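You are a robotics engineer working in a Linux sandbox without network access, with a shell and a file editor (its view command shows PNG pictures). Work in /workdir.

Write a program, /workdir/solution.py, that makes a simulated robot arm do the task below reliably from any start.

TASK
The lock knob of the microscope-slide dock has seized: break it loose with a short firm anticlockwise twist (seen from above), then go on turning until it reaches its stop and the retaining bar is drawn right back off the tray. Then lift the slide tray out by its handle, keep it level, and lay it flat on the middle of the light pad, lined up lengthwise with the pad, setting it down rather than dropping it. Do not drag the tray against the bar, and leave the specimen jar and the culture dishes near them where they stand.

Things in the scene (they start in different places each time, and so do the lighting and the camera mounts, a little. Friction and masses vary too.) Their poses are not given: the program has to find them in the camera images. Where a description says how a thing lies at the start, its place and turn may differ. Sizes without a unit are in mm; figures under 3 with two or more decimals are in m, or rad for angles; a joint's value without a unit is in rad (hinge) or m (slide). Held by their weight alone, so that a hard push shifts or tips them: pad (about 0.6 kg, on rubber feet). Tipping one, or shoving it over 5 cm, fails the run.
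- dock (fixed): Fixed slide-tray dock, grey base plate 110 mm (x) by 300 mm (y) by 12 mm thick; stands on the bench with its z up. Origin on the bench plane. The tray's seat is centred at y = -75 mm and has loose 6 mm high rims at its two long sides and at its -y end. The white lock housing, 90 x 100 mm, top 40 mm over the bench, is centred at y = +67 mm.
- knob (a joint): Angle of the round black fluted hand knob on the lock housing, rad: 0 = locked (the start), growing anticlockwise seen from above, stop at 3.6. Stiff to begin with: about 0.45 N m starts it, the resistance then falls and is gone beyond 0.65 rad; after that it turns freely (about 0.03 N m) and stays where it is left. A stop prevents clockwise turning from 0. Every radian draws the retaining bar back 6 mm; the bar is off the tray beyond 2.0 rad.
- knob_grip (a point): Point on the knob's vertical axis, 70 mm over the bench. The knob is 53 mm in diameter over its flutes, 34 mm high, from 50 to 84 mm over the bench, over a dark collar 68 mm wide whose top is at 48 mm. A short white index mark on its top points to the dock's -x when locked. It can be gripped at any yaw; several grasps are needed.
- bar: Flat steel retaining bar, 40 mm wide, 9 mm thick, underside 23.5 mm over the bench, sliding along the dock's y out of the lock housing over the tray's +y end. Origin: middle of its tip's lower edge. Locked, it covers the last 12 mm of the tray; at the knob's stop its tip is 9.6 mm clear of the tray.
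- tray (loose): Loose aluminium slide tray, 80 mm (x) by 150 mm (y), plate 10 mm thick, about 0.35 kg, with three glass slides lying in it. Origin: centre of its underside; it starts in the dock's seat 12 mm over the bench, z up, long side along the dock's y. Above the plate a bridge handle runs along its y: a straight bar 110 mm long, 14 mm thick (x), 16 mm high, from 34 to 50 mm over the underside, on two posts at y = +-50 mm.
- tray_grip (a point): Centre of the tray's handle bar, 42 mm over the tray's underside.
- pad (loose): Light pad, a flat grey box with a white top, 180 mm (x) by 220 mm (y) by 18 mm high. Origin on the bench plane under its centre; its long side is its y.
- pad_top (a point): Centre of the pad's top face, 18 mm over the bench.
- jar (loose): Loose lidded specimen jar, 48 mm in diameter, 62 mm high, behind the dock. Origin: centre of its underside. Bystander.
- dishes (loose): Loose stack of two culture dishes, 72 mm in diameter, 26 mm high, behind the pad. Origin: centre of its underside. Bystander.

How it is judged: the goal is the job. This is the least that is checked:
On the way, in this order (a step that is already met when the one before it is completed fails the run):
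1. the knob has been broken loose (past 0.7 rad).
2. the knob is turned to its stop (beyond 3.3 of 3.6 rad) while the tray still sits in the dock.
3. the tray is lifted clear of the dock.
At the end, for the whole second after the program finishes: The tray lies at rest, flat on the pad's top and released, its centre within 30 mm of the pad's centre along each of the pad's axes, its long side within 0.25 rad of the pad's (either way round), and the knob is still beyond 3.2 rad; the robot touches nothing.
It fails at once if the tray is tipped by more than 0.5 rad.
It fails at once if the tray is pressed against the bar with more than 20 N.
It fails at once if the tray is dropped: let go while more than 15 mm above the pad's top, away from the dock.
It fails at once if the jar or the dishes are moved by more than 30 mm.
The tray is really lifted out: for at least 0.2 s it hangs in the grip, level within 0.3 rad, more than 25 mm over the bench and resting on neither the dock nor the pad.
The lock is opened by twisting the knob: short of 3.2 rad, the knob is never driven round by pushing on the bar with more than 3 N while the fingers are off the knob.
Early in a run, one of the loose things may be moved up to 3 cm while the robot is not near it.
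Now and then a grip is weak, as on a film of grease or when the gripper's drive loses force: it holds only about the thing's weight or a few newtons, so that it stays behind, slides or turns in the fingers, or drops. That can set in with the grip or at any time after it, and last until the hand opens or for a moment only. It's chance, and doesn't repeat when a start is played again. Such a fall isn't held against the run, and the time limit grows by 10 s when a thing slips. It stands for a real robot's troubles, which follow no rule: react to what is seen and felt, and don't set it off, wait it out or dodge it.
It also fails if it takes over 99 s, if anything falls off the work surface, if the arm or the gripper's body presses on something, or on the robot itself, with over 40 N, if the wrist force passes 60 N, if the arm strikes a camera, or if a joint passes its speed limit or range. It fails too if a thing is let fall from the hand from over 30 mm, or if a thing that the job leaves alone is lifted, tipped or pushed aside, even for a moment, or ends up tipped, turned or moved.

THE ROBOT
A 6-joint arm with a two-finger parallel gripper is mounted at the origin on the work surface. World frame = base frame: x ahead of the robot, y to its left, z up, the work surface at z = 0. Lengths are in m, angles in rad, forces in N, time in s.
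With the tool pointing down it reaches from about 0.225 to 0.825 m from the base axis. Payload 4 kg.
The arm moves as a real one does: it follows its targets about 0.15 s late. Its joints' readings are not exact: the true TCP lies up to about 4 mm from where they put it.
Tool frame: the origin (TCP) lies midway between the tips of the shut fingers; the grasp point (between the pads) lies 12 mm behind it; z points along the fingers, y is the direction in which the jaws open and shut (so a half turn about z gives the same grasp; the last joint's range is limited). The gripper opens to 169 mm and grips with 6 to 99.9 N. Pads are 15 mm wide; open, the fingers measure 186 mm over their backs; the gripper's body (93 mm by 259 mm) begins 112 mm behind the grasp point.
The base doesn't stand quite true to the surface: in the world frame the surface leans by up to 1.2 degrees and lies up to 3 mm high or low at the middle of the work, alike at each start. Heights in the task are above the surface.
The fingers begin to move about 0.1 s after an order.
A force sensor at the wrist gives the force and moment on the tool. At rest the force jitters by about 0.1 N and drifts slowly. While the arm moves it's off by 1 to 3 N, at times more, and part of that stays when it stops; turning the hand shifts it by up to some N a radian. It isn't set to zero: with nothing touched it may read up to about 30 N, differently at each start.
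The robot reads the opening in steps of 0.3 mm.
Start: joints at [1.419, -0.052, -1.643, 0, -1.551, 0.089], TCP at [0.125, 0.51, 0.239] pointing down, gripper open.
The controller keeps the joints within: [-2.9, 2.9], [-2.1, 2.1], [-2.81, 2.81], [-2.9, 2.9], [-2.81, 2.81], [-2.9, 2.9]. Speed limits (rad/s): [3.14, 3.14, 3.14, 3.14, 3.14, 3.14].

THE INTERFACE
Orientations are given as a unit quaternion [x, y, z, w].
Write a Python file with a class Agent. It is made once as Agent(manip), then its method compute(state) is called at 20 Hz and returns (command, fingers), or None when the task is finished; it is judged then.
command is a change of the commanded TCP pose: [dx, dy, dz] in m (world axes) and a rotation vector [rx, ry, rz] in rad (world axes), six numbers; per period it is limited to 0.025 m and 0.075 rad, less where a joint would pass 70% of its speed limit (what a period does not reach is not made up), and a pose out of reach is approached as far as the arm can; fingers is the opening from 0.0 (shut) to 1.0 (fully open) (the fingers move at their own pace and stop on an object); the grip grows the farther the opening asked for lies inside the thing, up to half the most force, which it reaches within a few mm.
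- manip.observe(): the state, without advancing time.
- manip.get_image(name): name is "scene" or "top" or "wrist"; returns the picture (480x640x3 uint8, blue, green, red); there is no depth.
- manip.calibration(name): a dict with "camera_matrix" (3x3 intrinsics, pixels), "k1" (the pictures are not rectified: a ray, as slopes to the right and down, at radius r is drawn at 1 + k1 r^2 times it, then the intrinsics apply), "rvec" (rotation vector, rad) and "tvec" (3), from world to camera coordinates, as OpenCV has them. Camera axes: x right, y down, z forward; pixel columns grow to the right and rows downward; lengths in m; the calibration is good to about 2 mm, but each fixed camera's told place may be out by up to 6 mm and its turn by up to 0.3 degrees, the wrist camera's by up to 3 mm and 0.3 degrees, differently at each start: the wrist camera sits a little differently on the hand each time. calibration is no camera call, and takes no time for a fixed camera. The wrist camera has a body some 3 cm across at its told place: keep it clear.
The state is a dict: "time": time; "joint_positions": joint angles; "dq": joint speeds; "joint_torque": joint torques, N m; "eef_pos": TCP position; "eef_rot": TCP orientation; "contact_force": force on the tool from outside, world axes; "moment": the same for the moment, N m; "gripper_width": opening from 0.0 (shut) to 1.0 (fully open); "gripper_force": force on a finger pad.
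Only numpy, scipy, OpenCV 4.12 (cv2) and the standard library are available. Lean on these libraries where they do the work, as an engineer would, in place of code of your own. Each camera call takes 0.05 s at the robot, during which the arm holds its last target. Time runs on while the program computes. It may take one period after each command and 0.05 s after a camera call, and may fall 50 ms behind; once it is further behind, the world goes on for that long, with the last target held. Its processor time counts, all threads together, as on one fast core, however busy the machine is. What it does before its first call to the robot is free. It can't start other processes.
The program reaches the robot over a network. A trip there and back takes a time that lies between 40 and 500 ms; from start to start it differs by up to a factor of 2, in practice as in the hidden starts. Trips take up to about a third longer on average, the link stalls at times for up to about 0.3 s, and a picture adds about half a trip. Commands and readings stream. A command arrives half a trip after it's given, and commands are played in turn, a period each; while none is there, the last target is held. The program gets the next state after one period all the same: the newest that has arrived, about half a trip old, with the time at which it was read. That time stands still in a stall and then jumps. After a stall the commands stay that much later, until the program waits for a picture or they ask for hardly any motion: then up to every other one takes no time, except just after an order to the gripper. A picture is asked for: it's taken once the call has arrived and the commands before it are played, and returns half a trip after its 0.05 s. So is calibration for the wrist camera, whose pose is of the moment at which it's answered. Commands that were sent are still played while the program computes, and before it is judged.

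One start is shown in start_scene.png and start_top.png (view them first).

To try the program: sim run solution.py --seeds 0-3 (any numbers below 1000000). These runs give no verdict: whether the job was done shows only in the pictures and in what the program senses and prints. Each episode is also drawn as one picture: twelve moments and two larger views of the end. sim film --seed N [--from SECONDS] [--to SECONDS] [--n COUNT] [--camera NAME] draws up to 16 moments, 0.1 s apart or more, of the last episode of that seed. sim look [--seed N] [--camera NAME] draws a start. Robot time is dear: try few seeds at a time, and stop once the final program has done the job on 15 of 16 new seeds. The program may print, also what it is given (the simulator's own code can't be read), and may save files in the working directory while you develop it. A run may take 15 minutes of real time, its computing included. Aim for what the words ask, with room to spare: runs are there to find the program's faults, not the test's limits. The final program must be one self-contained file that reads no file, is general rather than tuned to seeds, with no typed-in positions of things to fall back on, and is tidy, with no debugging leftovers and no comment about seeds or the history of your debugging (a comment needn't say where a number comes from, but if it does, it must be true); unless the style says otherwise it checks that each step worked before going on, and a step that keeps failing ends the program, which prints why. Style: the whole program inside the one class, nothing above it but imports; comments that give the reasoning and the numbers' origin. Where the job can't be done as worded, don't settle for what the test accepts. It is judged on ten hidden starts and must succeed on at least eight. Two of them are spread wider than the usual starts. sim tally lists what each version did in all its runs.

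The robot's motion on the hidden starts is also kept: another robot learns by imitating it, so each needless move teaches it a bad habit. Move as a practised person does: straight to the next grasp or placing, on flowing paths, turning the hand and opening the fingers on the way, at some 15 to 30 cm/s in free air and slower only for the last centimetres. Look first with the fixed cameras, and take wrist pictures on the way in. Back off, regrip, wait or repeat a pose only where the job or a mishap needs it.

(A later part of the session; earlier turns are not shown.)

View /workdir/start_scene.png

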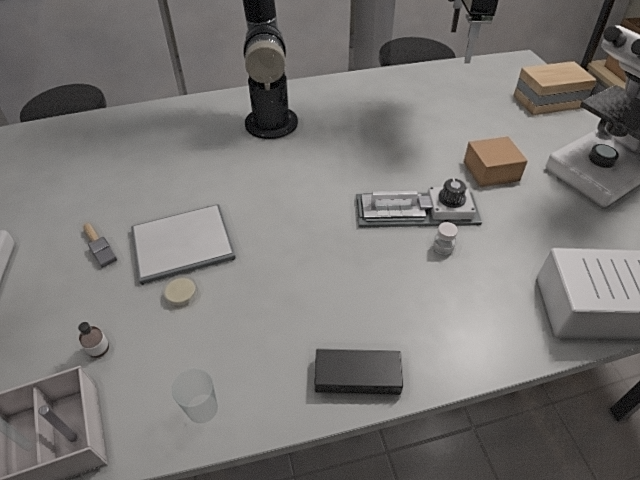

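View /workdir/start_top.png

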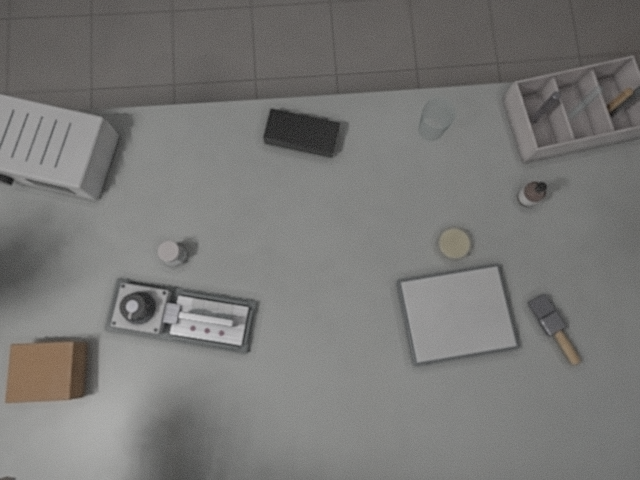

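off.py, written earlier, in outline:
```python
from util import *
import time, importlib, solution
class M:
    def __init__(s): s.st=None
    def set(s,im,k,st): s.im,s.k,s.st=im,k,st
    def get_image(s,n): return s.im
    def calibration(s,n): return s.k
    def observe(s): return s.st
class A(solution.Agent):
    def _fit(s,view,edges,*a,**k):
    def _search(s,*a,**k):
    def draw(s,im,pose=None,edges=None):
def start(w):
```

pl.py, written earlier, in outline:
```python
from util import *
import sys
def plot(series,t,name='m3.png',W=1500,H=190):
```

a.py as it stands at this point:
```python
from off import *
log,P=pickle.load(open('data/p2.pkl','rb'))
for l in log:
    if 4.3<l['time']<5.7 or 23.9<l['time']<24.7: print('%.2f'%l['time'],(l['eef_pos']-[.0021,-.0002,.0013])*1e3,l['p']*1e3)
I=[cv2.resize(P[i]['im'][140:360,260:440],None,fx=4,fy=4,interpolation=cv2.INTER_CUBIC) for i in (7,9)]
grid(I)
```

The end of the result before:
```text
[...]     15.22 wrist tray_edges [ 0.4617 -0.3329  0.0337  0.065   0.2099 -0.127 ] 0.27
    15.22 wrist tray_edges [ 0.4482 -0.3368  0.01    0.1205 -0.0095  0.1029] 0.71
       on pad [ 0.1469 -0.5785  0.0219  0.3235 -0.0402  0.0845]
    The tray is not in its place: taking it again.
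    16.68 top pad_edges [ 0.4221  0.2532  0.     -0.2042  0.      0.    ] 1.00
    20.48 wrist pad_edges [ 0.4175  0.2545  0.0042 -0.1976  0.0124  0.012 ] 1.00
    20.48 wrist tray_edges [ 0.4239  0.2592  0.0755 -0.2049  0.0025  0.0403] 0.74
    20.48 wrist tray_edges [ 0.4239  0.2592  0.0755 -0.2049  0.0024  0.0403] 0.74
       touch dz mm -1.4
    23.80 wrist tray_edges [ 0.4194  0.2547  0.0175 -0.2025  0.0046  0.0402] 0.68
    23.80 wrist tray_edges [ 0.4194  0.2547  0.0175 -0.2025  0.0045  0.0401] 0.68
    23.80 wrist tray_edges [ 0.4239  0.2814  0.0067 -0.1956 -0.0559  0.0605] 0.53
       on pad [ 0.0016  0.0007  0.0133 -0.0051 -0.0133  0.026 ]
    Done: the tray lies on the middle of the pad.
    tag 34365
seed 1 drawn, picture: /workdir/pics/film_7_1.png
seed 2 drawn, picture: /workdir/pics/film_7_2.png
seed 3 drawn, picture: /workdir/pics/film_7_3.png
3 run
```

```bash
cd /workdir; cat > v.py <<'E'
from off import *
from pl import show
from types import SimpleNamespace as NS
def load(tag): return pickle.load(open(f'data/r_{tag}.pkl','rb'))
def mkview(P):
    m=M(); a=A(m); m.set(P['im'],None,P['st']); a.state=P['st']; a.wrist=NS(**P['wrist']); return a,a._view('wrist')
if __name__=='__main__':
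    out=[]
    for tag in (10928,2824,34365):
        log,P=load(tag); 
        for p in [p for p in P if p['fits'] and p['fits'][-1][0]=='tray_edges'][:4]:
            a,v=mkview(p); f=max([f for f in p['fits'] if f[0]=='tray_edges'],key=lambda f:f[2])
            im=cv2.resize(p['im'][130:370,260:440],None,fx=2.2,fy=2.2,interpolation=cv2.INTER_CUBIC)
            for q in (a._project(v,f[1],a.tray_edges[:,:3])-[260,130]+.5)*2.2-.5: cv2.circle(im,(int(q[0]*16),int(q[1]*16)),12,(0,255,0),-1,cv2.LINE_AA,4)
            out.append(im)
        out+=[0*out[0]]*(-len(out)%4)
    grid(out,4); show(load(34365)[0],4,name='m3.png'); show(load(2824)[0],3,name='m2.png')
E
python3 v.py
```

View /workdir/m.png

View /workdir/m3.png

View /workdir/m2.png

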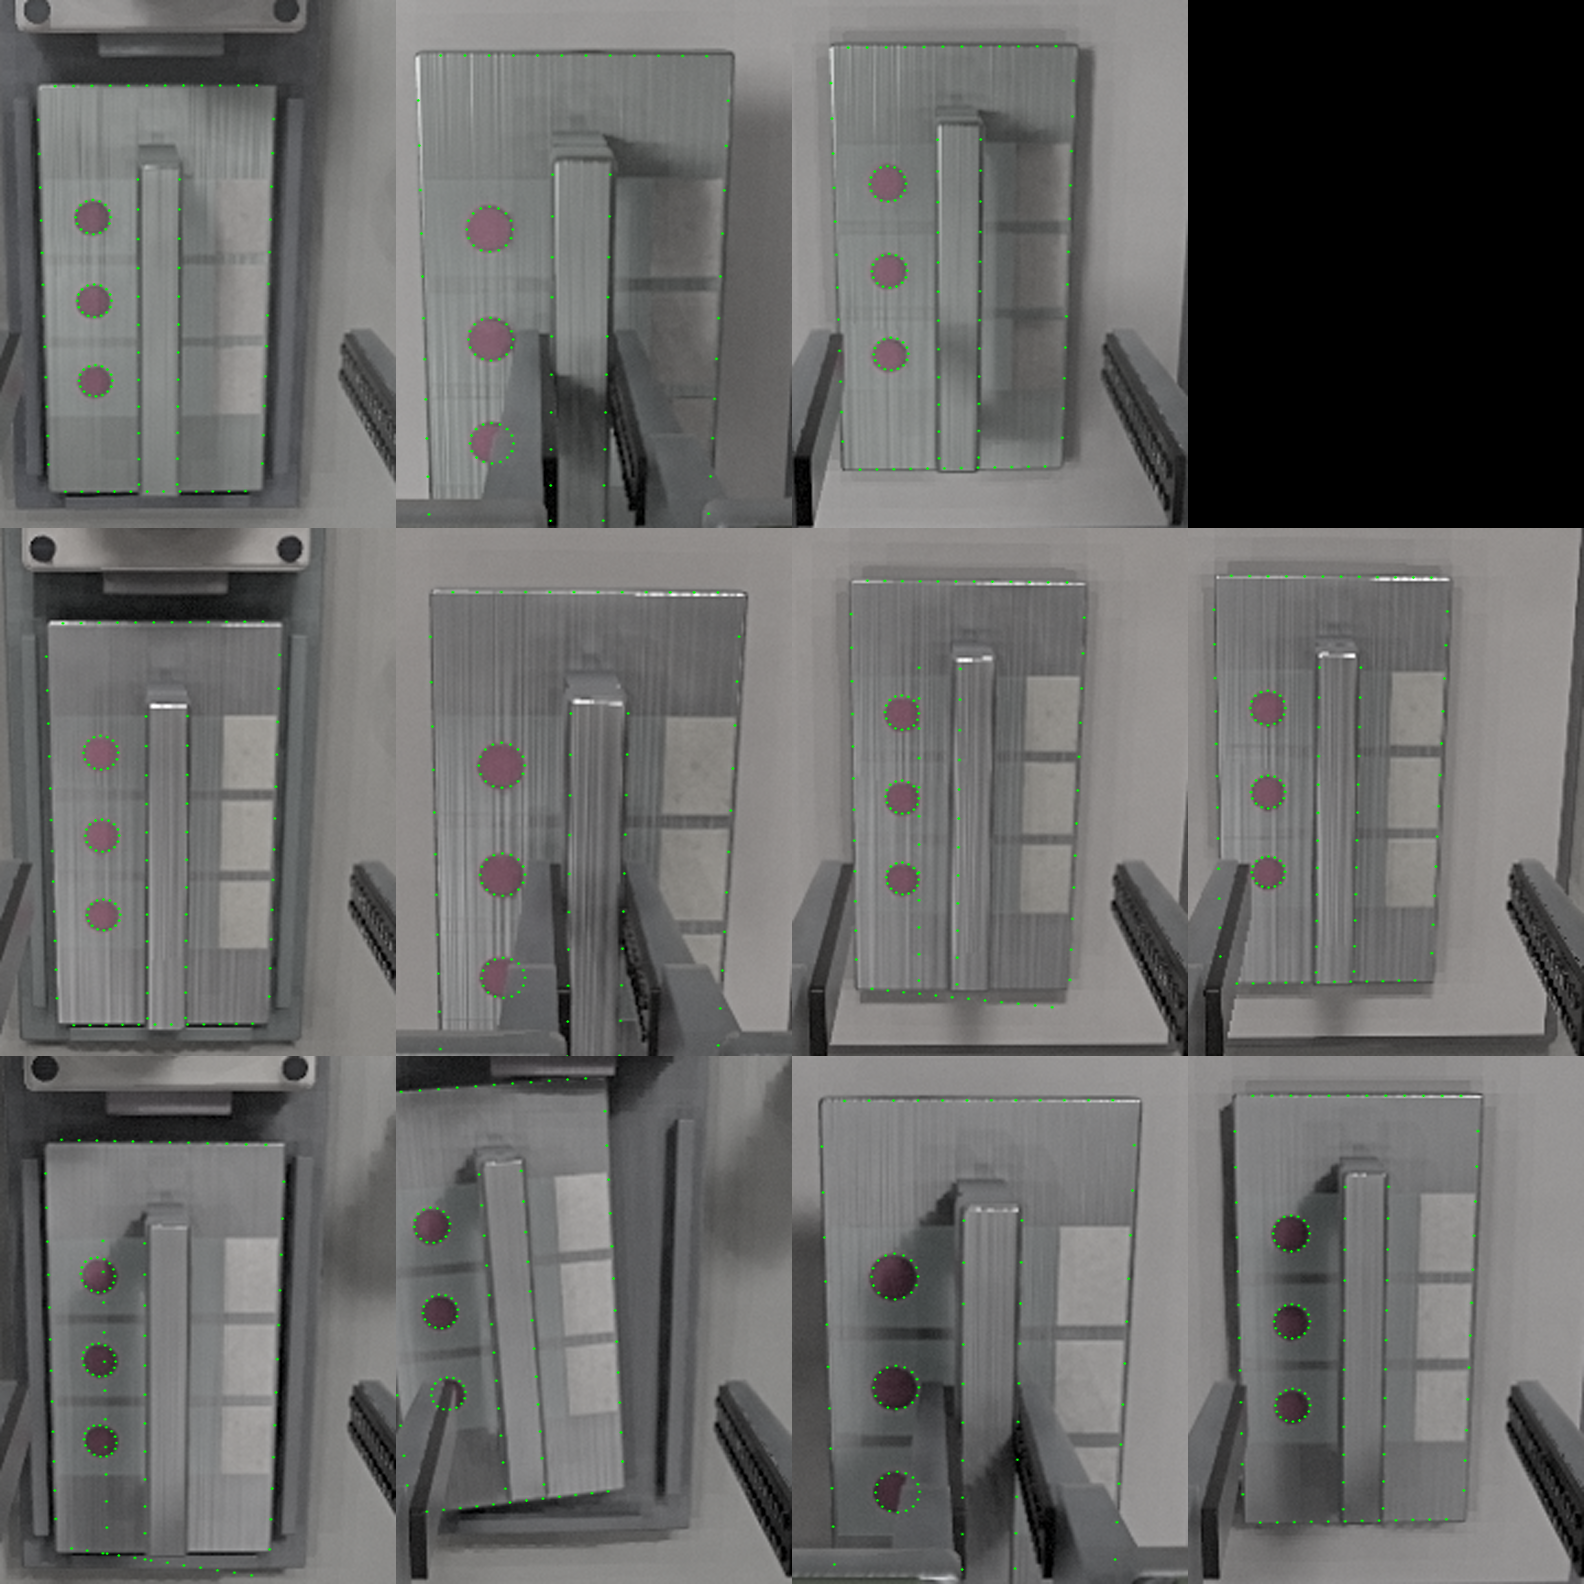

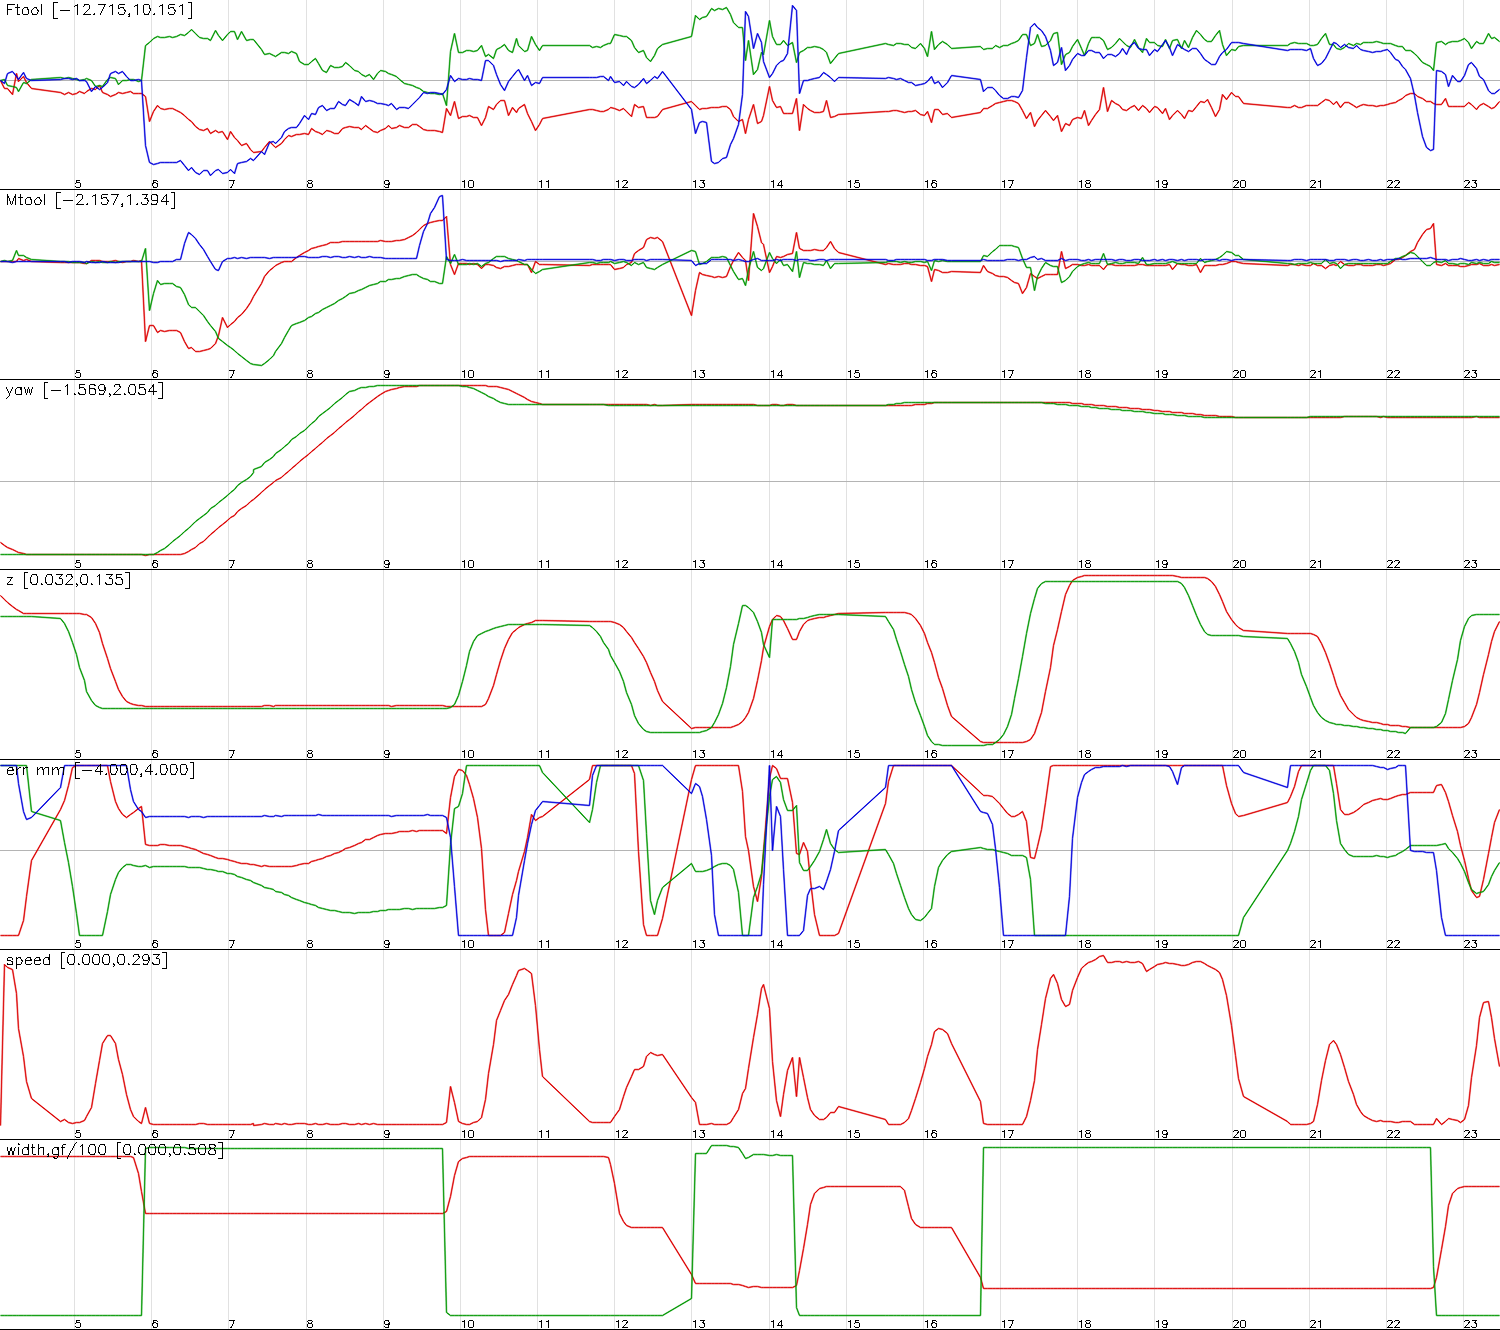

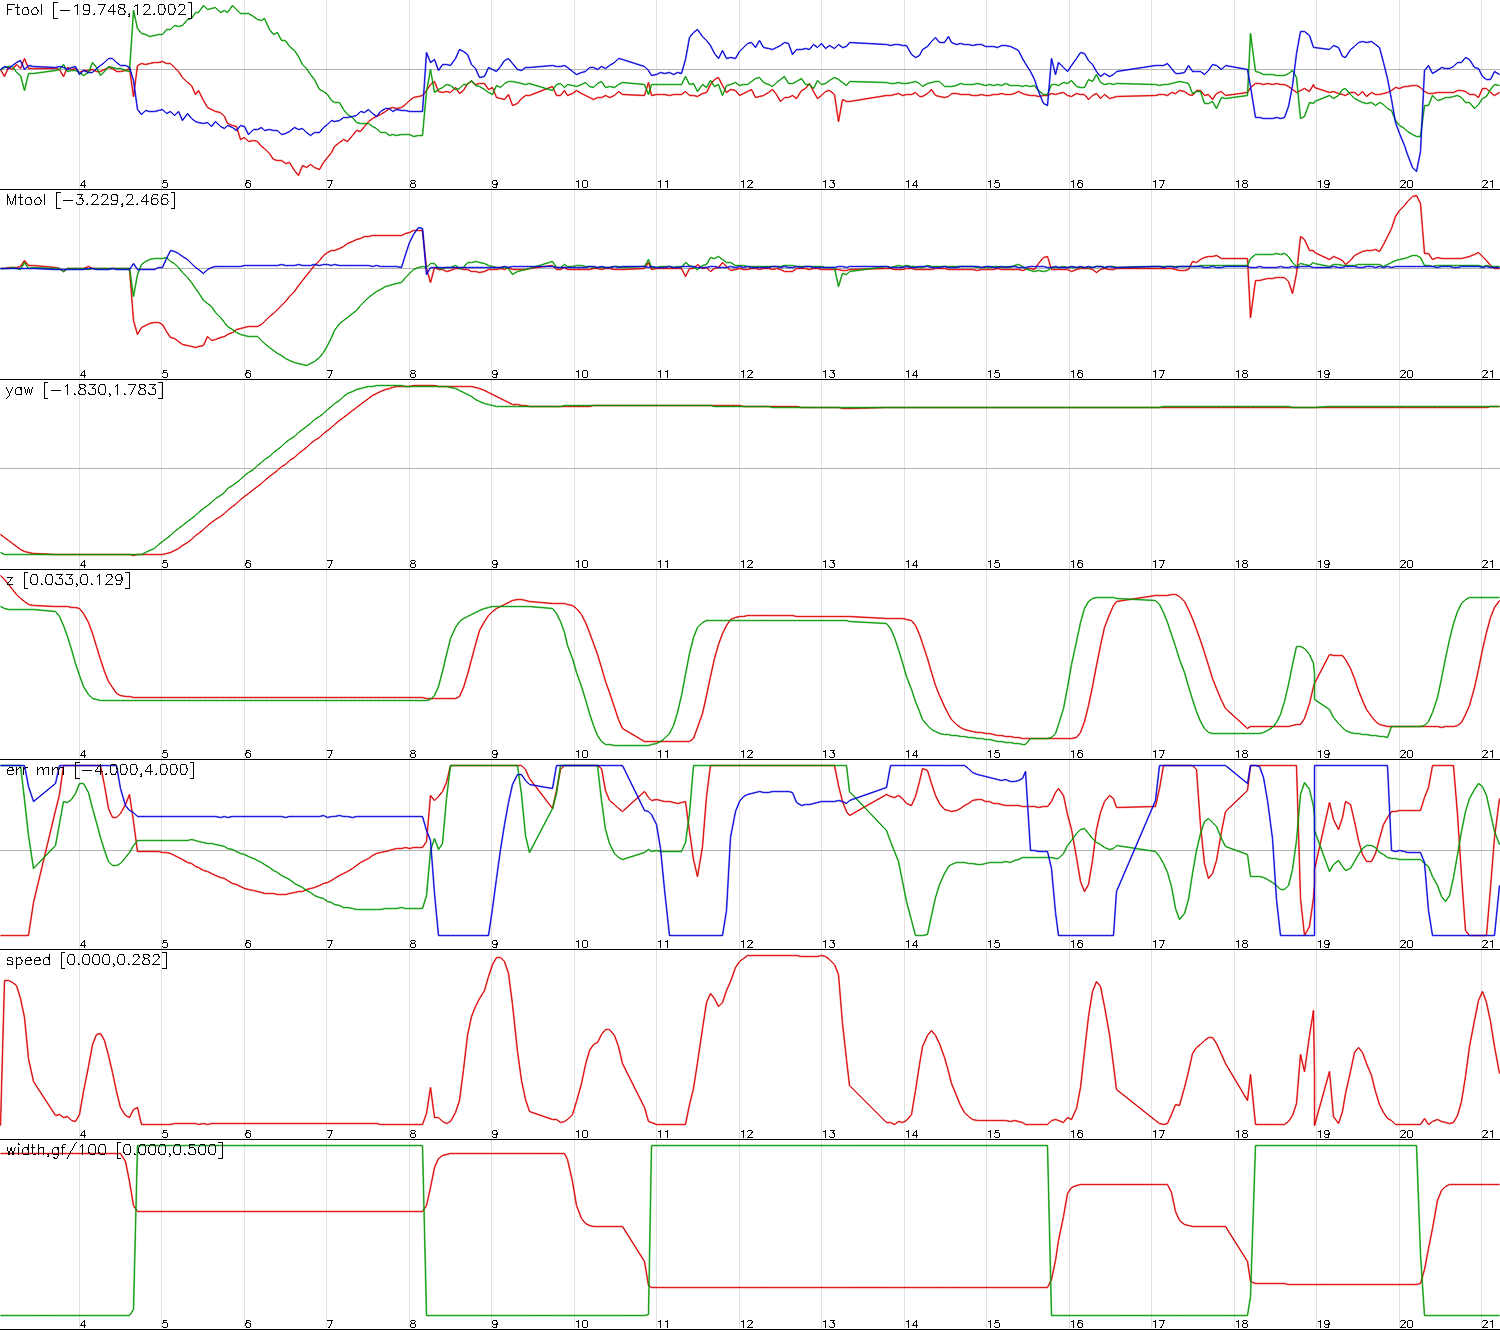

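```bash
cd /workdir; cat > a.py <<'E'
from v import *
for tag in (10928,2824,34365):
    log,P=load(tag)
    for l in log[:8]: print('%.2f'%l['time'],l['eef_pos']*1e3,l['p']*1e3,l['joint_positions'])
    print([ (round(p['st']['time'],2),p['st']['eef_pos']*1e3) for p in P[:2]])
    for p in P[2:]:
        l=[l for l in log if l['time']<p['st']['time']-.01][-1]
        print(p['c'],(p['st']['eef_pos']-l['p'])*1e3,R.from_quat(p['st']['eef_rot']).as_matrix()[:2,2])
E
python3 a.py
cat > cal.py <<'E'
from v import *
# rectified tray views, from the in-dock and on-pad pictures, using spots only + known level
out=[]
for tag,idx in ((10928,(3,5,6)),(2824,(3,5,6)),(34365,(3,7,8))):
    log,P=load(tag)
    for i in idx:
        p=P[i]; a,v=mkview(p); f=[f for f in p['fits'] if f[0]=='tray_edges'][0][1].copy(); f[4:]=.011,.007
        E=a.tray_edges; t,s=solution.Agent._fit(a,v,E[E[:,9]==1],f,[.02,.02,.02,.2,0,0]); 
        d=[f for f in p['fits'] if f[0]!='tray_edges']; 
        print(tag,i,t,round(s,2),'hand z',round(p['st']['eef_pos'][2],4),[ (f[0],f[1][2].round(4)) for f in d])
        q,n,fo,vis=a._match_edges(v,E,t,4); r=((q-a._project(v,t,E[:,:3]))*n).sum(1); r[~fo]=np.nan
        print('    inward px: -x %.1f -y %.1f +x %.1f +y %.1f h- %.1f h+ %.1f'%tuple(np.nanmedian(r[:72].reshape(6,12),axis=1)), fo[:72].reshape(6,12).sum(1))
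E
python3 cal.py 2>/dev/null
```

```text
0.00 [123.0518 510.0265 237.1662] [123.0518 510.0265 237.1662] [ 1.4203 -0.0525 -1.6453  0.0035 -1.5492  0.0887]
0.11 [123.0588 510.0249 237.1845] [123.3178 509.5931 237.0985] [ 1.4202 -0.0526 -1.6454  0.0035 -1.5492  0.0887]
0.72 [123.0526 510.028  237.166 ] [124.4473 507.6637 236.7507] [ 1.4203 -0.0525 -1.6453  0.0035 -1.5492  0.0886]
0.78 [123.0659 510.034  237.1677] [127.0682 503.1869 235.9437] [ 1.4202 -0.0525 -1.6453  0.0035 -1.5492  0.0887]
0.82 [123.0297 510.0201 237.1738] [131.4364 495.7256 234.5986] [ 1.4203 -0.0526 -1.6454  0.0035 -1.5492  0.0887]
0.88 [123.0319 510.0189 237.2048] [137.2959 485.7167 232.7943] [ 1.4203 -0.0526 -1.6454  0.0035 -1.5492  0.0887]
0.92 [123.1146 509.9904 237.4858] [144.0291 474.2156 230.7211] [ 1.4201 -0.0532 -1.6454  0.0036 -1.5492  0.0887]
0.97 [123.7761 509.1261 237.851 ] [151.0182 462.2775 228.569 ] [ 1.4186 -0.0557 -1.6471  0.0035 -1.5492  0.0898]
[(0.32, array([123.0421, 510.0193, 237.1764])), (0.53, array([123.0619, 510.0302, 237.1773]))]
wrist [1.1865 0.3366 1.772 ] [-0.0003  0.0004]
wrist [ 1.8495 -0.5404  2.2295] [-0.0032  0.0106]
top [ 2.1049 -0.1175  2.0102] [-0.0044  0.0123]
wrist [ 1.9669 -0.5894  2.3115] [-0.0039  0.0126]
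wrist [ 1.6413 -0.4176  0.3221] [-0.0014 -0.0004]
0.00 [123.0329 510.0274 237.1713] [123.0329 510.0274 237.1713] [ 1.4203 -0.0525 -1.6453  0.0035 -1.5492  0.0887]
0.11 [123.0331 510.0219 237.157 ] [123.4402 509.8643 237.0702] [ 1.4203 -0.0525 -1.6454  0.0035 -1.5492  0.0887]
0.74 [123.0563 510.026  237.1751] [125.1944 509.1707 236.6146] [ 1.4203 -0.0525 -1.6453  0.0035 -1.5492  0.0887]
0.79 [123.0529 510.0119 237.1588] [129.265  507.5613 235.5575] [ 1.4203 -0.0525 -1.6454  0.0035 -1.5492  0.0887]
0.84 [123.0435 510.0202 237.1774] [136.0492 504.8789 233.7957] [ 1.4203 -0.0525 -1.6453  0.0035 -1.5492  0.0887]
0.89 [123.0489 510.0273 237.1685] [145.1497 501.2807 231.4323] [ 1.4202 -0.0525 -1.6453  0.0035 -1.5492  0.0887]
0.94 [123.1956 509.9804 237.2073] [155.6071 497.1461 228.7166] [ 1.4199 -0.0526 -1.6454  0.0035 -1.5492  0.0888]
0.99 [124.221  509.7324 237.3976] [166.4619 492.8543 225.8977] [ 1.4179 -0.053  -1.6454  0.0035 -1.5492  0.0931]
[(0.33, array([123.025 , 510.0302, 237.1605])), (0.53, array([123.0428, 510.0214, 237.1734]))]
wrist [ 1.4803 -0.4873  1.9652] [-0.0003  0.0009]
wrist [1.991  0.7598 1.8272] [-0.0143 -0.0003]
top [ 2.4108 -0.2136  2.0788] [-0.0136  0.0009]
wrist [2.0299 0.1232 1.8518] [-0.0136  0.0009]
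wrist [1.41   0.2734 0.6306] [-0.0022  0.0013]
top [ 2.8205 -0.2197  3.761 ] [ 0.2047 -0.0763]
wrist [2.7363 0.2822 2.2151] [ 0.0045 -0.0025]
0.00 [123.044  510.0349 237.1634] [123.044  510.0349 237.1634] [ 1.4203 -0.0525 -1.6454  0.0035 -1.5492  0.0887]
0.13 [123.0403 510.0313 237.165 ] [123.2719 509.5752 237.0991] [ 1.4203 -0.0525 -1.6453  0.0035 -1.5492  0.0887]
0.99 [123.0635 510.0134 237.165 ] [124.2356 507.5599 236.7403] [ 1.4202 -0.0525 -1.6454  0.0035 -1.5492  0.0887]
1.03 [123.0564 510.0162 237.1655] [126.4718 502.8835 235.9077] [ 1.4203 -0.0525 -1.6454  0.0035 -1.5492  0.0887]
1.08 [123.0439 510.0162 237.172 ] [130.1988 495.0895 234.52  ] [ 1.4203 -0.0525 -1.6454  0.0035 -1.5492  0.0887]
1.13 [123.0568 510.0186 237.1797] [135.1983 484.6345 232.6586] [ 1.4203 -0.0525 -1.6453  0.0035 -1.5492  0.0887]
1.18 [123.0395 510.0083 237.1617] [140.9431 472.6207 230.5196] [ 1.4203 -0.0525 -1.6454  0.0035 -1.5492  0.0887]
1.24 [123.03   510.0123 237.365 ] [146.9063 460.1504 228.2993] [ 1.4203 -0.0529 -1.6454  0.0036 -1.5492  0.0888]
[(0.47, array([123.0638, 510.0314, 237.1835])), (0.78, array([123.0536, 510.0318, 237.1804]))]
wrist [1.4975 1.7575 1.6512] [-0.0023  0.0015]
wrist [ 2.245  -0.0226  1.7257] [-0.012   0.0117]
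top [ 2.0733 -0.347   2.3854] [0.2711 0.046 ]
wrist [3.4553 0.2333 1.811 ] [0.008  0.0001]
top [2.6641 0.1147 1.9434] [-0.1023 -0.0099]
wrist [ 1.9912 -0.2528  1.8648] [-0.0124  0.0135]
wrist [ 1.8028 -0.47    0.7121] [-0.0011 -0.0004]
10928 3 [ 0.5767 -0.3416  0.0011  0.2681  0.011   0.007 ] 0.79 hand z 0.1069 [('dock_marks', np.float64(-0.0041))]
    inward px: -x 0.7 -y -0.2 +x -1.9 +y -2.3 h- 3.0 h+ -0.8 [12 10 12 12 12 12]
10928 5 [ 0.5715  0.2708  0.0769 -0.0528  0.011   0.007 ] 1.0 hand z 0.0998 [('pad_edges', np.float64(0.0041))]
    inward px: -x 1.6 -y nan +x 1.0 +y 0.7 h- 1.1 h+ 0.8 [ 8  0  9 12  5  6]
10928 6 [ 0.5676  0.2692  0.0179 -0.0537  0.011   0.007 ] 0.96 hand z 0.1111 []
    inward px: -x 1.3 -y 0.7 +x -0.4 +y -0.2 h- 2.1 h+ -0.1 [ 9 12 12 12 12 12]
2824 3 [ 0.5662  0.1758  0.0085 -0.2331  0.011   0.007 ] 0.96 hand z 0.1134 [('dock_marks', np.float64(0.0009))]
    inward px: -x 0.9 -y nan +x -0.8 +y -2.3 h- 2.1 h+ -0.4 [12  0 12 12 12 12]
2824 5 [ 0.5412 -0.242   0.0817 -0.2704  0.011   0.007 ] 0.92 hand z 0.1052 [('pad_edges', np.float64(-0.0009))]
    inward px: -x 1.8 -y nan +x 0.8 +y -1.4 h- 2.9 h+ -0.1 [10  0  8 11  4  6]
2824 6 [ 0.5409 -0.2379  0.0095 -0.2609  0.011   0.007 ] 0.83 hand z 0.117 []
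    inward px: -x 0.9 -y 0.1 +x -0.3 +y -2.4 h- 2.2 h+ -0.3 [10 12 12 12 12 12]
34365 3 [ 0.4665 -0.3431  0.0001  0.0543  0.011   0.007 ] 0.67 hand z 0.1067 [('dock_marks', np.float64(-0.0037))]
    inward px: -x 0.2 -y 0.5 +x -2.8 +y -2.9 h- 3.3 h+ -0.9 [12  5 12 12 12 12]
34365 7 [ 0.4239  0.2587  0.074  -0.192   0.011   0.007 ] 0.62 hand z 0.0995 [('pad_edges', np.float64(0.0042))]
    inward px: -x 0.8 -y nan +x -0.4 +y -1.5 h- 3.7 h+ -1.1 [10  0  9 12  4  5]
34365 8 [ 0.419   0.2537  0.0151 -0.2026  0.011   0.007 ] 0.65 hand z 0.1117 []
    inward px: -x 0.4 -y -0.1 +x -0.9 +y -1.9 h- 2.8 h+ -0.7 [ 9  9 12 12 12 12]
```

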